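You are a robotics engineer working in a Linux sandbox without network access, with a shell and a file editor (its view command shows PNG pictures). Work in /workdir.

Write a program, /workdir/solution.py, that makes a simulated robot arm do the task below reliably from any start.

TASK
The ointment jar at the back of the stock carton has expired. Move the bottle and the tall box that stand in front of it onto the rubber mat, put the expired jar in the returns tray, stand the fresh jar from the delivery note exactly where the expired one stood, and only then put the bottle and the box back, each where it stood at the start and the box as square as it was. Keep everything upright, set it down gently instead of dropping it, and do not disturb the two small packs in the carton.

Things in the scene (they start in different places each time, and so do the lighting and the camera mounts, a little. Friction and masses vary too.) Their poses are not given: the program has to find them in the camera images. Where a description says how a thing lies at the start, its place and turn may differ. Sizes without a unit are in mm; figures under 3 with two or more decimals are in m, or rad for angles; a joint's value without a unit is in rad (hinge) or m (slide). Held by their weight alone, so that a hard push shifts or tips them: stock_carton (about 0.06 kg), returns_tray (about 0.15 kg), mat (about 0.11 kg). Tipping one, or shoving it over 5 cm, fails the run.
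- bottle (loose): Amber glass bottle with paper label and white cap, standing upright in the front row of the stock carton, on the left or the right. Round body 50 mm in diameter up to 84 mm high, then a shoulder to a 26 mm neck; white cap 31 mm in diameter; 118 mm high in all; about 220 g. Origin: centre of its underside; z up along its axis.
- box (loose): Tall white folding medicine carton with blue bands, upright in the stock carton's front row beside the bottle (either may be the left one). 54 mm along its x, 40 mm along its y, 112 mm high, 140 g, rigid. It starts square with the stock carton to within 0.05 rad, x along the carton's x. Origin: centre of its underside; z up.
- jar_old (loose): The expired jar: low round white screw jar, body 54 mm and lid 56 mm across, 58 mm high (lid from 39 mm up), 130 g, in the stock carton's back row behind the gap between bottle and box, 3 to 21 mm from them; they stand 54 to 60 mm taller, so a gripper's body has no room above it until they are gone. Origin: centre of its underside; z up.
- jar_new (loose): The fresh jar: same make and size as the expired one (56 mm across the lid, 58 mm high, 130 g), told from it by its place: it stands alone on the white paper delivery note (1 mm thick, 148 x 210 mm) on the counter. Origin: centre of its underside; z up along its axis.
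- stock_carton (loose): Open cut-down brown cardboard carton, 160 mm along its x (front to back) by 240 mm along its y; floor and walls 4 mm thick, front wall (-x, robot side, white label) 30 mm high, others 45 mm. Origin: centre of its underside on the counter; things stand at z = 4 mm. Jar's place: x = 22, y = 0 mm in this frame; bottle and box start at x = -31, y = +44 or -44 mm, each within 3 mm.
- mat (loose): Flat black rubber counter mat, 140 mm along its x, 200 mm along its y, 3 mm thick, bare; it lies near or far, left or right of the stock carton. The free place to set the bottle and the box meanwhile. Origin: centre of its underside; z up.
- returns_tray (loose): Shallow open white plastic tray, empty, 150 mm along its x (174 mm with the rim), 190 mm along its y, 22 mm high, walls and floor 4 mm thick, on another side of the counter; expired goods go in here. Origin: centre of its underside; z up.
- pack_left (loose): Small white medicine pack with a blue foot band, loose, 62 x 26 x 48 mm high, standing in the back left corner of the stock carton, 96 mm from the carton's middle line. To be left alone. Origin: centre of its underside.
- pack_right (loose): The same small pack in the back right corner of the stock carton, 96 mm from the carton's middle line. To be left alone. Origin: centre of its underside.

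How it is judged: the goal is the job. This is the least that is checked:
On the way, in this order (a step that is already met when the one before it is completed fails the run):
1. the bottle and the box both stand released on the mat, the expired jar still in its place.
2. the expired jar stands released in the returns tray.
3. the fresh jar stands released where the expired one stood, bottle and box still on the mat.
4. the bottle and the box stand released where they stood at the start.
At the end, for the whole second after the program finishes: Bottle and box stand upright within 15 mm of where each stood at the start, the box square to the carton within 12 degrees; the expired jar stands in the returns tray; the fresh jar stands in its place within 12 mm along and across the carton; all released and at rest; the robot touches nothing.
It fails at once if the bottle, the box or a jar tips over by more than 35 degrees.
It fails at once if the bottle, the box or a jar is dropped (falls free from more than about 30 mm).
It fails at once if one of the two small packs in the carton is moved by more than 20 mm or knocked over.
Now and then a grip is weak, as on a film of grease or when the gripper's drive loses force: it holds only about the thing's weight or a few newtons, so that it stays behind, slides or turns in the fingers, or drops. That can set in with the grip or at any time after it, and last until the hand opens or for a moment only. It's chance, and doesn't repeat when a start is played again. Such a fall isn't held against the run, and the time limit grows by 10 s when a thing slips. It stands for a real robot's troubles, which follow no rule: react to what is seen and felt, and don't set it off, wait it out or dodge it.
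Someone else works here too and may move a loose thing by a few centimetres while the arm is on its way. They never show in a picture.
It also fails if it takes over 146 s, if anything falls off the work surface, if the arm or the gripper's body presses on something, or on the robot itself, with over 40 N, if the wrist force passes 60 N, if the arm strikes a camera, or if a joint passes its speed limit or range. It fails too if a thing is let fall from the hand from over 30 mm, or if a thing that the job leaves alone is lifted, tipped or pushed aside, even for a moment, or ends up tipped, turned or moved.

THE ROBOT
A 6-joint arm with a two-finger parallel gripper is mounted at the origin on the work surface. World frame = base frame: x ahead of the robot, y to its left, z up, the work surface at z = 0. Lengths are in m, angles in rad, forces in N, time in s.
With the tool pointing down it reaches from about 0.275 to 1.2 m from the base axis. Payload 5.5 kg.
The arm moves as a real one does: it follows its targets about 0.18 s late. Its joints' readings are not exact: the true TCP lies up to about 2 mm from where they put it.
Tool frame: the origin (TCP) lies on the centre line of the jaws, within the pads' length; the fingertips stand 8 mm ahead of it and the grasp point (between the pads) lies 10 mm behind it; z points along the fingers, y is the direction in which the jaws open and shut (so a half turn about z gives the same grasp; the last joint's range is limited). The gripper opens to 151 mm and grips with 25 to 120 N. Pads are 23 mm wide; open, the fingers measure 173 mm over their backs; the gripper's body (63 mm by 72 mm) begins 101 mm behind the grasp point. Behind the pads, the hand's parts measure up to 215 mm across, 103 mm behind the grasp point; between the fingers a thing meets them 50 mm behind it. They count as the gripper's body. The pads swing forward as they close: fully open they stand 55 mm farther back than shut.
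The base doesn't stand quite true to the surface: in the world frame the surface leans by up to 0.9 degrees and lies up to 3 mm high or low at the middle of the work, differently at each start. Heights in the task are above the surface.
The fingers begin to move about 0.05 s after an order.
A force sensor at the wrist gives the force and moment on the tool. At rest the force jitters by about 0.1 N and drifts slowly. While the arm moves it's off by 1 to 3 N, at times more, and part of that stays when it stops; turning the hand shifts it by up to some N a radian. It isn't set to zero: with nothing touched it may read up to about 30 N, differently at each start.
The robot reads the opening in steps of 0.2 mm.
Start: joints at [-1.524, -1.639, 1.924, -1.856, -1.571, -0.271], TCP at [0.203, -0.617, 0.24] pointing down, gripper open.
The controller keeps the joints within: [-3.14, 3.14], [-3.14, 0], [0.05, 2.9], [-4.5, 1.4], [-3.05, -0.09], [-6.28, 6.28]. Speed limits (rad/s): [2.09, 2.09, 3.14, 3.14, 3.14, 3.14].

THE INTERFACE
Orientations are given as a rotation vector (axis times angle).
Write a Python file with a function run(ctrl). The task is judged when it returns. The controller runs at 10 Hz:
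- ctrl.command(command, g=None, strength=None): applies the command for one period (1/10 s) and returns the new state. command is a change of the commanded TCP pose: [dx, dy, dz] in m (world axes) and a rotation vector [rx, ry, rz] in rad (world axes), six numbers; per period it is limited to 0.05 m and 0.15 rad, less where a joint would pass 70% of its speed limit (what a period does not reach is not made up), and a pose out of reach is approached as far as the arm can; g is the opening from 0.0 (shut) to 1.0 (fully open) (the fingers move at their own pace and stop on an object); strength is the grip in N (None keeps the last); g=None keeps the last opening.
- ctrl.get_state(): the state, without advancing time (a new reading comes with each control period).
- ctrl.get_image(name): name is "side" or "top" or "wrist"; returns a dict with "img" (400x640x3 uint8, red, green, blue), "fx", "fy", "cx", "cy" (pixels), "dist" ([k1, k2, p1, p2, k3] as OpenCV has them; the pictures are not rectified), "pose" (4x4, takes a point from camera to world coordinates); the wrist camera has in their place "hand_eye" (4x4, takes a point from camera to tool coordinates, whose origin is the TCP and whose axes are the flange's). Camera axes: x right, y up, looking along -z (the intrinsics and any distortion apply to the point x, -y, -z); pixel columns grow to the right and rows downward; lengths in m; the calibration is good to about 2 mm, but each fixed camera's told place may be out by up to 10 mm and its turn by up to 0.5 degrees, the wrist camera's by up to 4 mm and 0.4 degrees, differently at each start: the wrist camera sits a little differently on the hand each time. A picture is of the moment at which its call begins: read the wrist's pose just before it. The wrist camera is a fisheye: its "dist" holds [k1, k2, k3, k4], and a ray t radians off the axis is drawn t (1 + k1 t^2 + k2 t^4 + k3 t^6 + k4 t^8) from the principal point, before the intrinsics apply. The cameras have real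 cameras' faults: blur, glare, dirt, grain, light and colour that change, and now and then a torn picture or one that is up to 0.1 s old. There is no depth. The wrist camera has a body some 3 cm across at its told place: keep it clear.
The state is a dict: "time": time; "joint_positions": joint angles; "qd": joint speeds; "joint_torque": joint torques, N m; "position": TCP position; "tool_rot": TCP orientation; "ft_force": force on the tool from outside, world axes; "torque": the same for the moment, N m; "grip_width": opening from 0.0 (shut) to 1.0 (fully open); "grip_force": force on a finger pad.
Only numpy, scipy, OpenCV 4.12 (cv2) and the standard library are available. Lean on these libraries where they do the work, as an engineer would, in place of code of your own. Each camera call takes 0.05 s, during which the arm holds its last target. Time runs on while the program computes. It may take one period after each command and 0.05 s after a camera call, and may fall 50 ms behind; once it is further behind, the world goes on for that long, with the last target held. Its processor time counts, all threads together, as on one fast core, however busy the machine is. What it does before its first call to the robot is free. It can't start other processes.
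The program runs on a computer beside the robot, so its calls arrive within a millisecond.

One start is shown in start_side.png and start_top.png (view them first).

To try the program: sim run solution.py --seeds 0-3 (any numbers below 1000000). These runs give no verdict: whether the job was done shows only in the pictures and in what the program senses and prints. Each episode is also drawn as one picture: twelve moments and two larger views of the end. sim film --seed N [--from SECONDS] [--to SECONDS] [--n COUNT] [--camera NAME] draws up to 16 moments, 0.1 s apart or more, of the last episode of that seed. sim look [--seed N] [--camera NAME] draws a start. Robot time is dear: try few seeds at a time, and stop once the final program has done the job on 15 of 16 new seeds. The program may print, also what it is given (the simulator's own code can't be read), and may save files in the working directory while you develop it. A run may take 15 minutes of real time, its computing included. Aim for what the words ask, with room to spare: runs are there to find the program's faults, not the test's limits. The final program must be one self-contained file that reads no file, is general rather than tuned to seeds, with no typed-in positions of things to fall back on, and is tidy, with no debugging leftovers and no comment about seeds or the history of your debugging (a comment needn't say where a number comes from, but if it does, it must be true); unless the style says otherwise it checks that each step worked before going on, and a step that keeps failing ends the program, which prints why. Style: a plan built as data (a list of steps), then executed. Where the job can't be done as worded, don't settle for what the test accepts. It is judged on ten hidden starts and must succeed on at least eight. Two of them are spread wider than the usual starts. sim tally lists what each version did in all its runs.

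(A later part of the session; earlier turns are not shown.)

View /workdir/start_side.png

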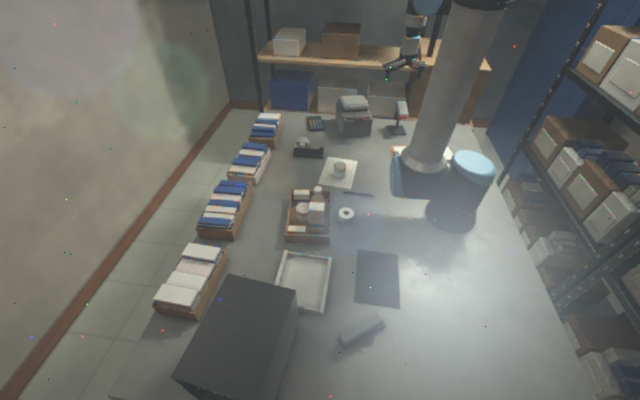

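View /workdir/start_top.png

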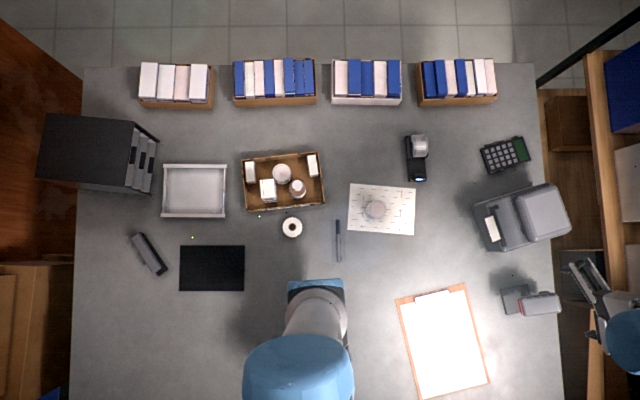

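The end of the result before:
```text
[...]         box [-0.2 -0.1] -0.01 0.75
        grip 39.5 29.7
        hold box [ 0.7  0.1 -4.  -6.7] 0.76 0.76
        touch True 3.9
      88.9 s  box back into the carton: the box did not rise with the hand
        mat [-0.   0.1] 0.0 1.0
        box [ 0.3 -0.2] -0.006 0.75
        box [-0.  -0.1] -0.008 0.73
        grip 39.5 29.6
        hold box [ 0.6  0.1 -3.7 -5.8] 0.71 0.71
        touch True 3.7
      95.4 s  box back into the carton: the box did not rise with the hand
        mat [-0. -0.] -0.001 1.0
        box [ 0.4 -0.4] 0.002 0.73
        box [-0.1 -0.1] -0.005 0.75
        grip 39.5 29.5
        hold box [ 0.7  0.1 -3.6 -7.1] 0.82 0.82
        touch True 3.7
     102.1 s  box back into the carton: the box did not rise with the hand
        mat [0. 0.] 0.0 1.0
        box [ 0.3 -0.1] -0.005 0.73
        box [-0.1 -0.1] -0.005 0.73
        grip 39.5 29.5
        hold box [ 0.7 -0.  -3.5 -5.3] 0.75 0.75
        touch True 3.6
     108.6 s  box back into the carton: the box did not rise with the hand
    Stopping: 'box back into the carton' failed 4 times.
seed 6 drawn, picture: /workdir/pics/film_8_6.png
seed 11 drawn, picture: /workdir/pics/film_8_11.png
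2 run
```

View /workdir/pics/film_8_6.png

```bash
cd /workdir; ls -la data; python3 - <<'E'
import pickle,glob,io
for f in glob.glob('data/r_*.pkl'):
    try: pickle.load(open(f,'rb'))
    except Exception as e: print(f,e)
E
```

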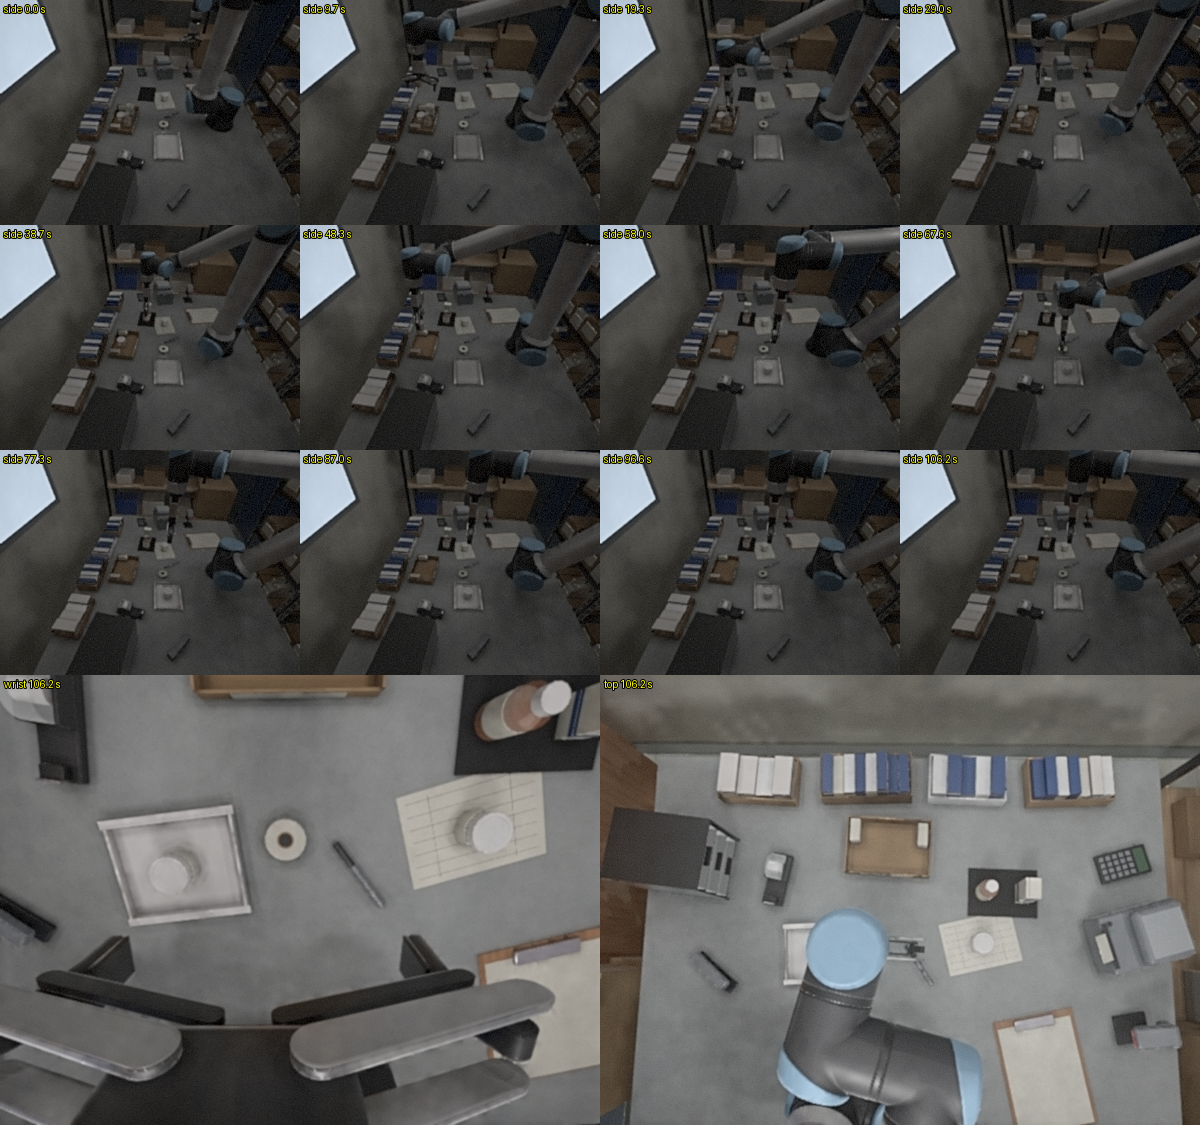

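```text
total 193040
drwxr-xr-x 2 agent agent     4096 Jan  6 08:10 .
drwxr-xr-x 5 agent agent     4096 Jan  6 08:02 ..
-rw-r--r-- 1 agent agent     5977 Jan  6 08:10 log11.txt
-rw-r--r-- 1 agent agent     5116 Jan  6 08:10 log6.txt
-rw-r--r-- 1 agent agent 67108864 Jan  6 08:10 r_1160441.pkl
-rw-r--r-- 1 agent agent 67108864 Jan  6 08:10 r_789454.pkl
-rw-r--r-- 1 agent agent  7743342 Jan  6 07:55 s_337285.pkl
-rw-r--r-- 1 agent agent  7743342 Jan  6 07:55 s_349977.pkl
-rw-r--r-- 1 agent agent  7743342 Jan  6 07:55 s_364987.pkl
-rw-r--r-- 1 agent agent  7743342 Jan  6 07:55 s_388085.pkl
-rw-r--r-- 1 agent agent 32447504 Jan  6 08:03 seed6.pkl
data/r_1160441.pkl pickle data was truncated
data/r_789454.pkl pickle data was truncated
```

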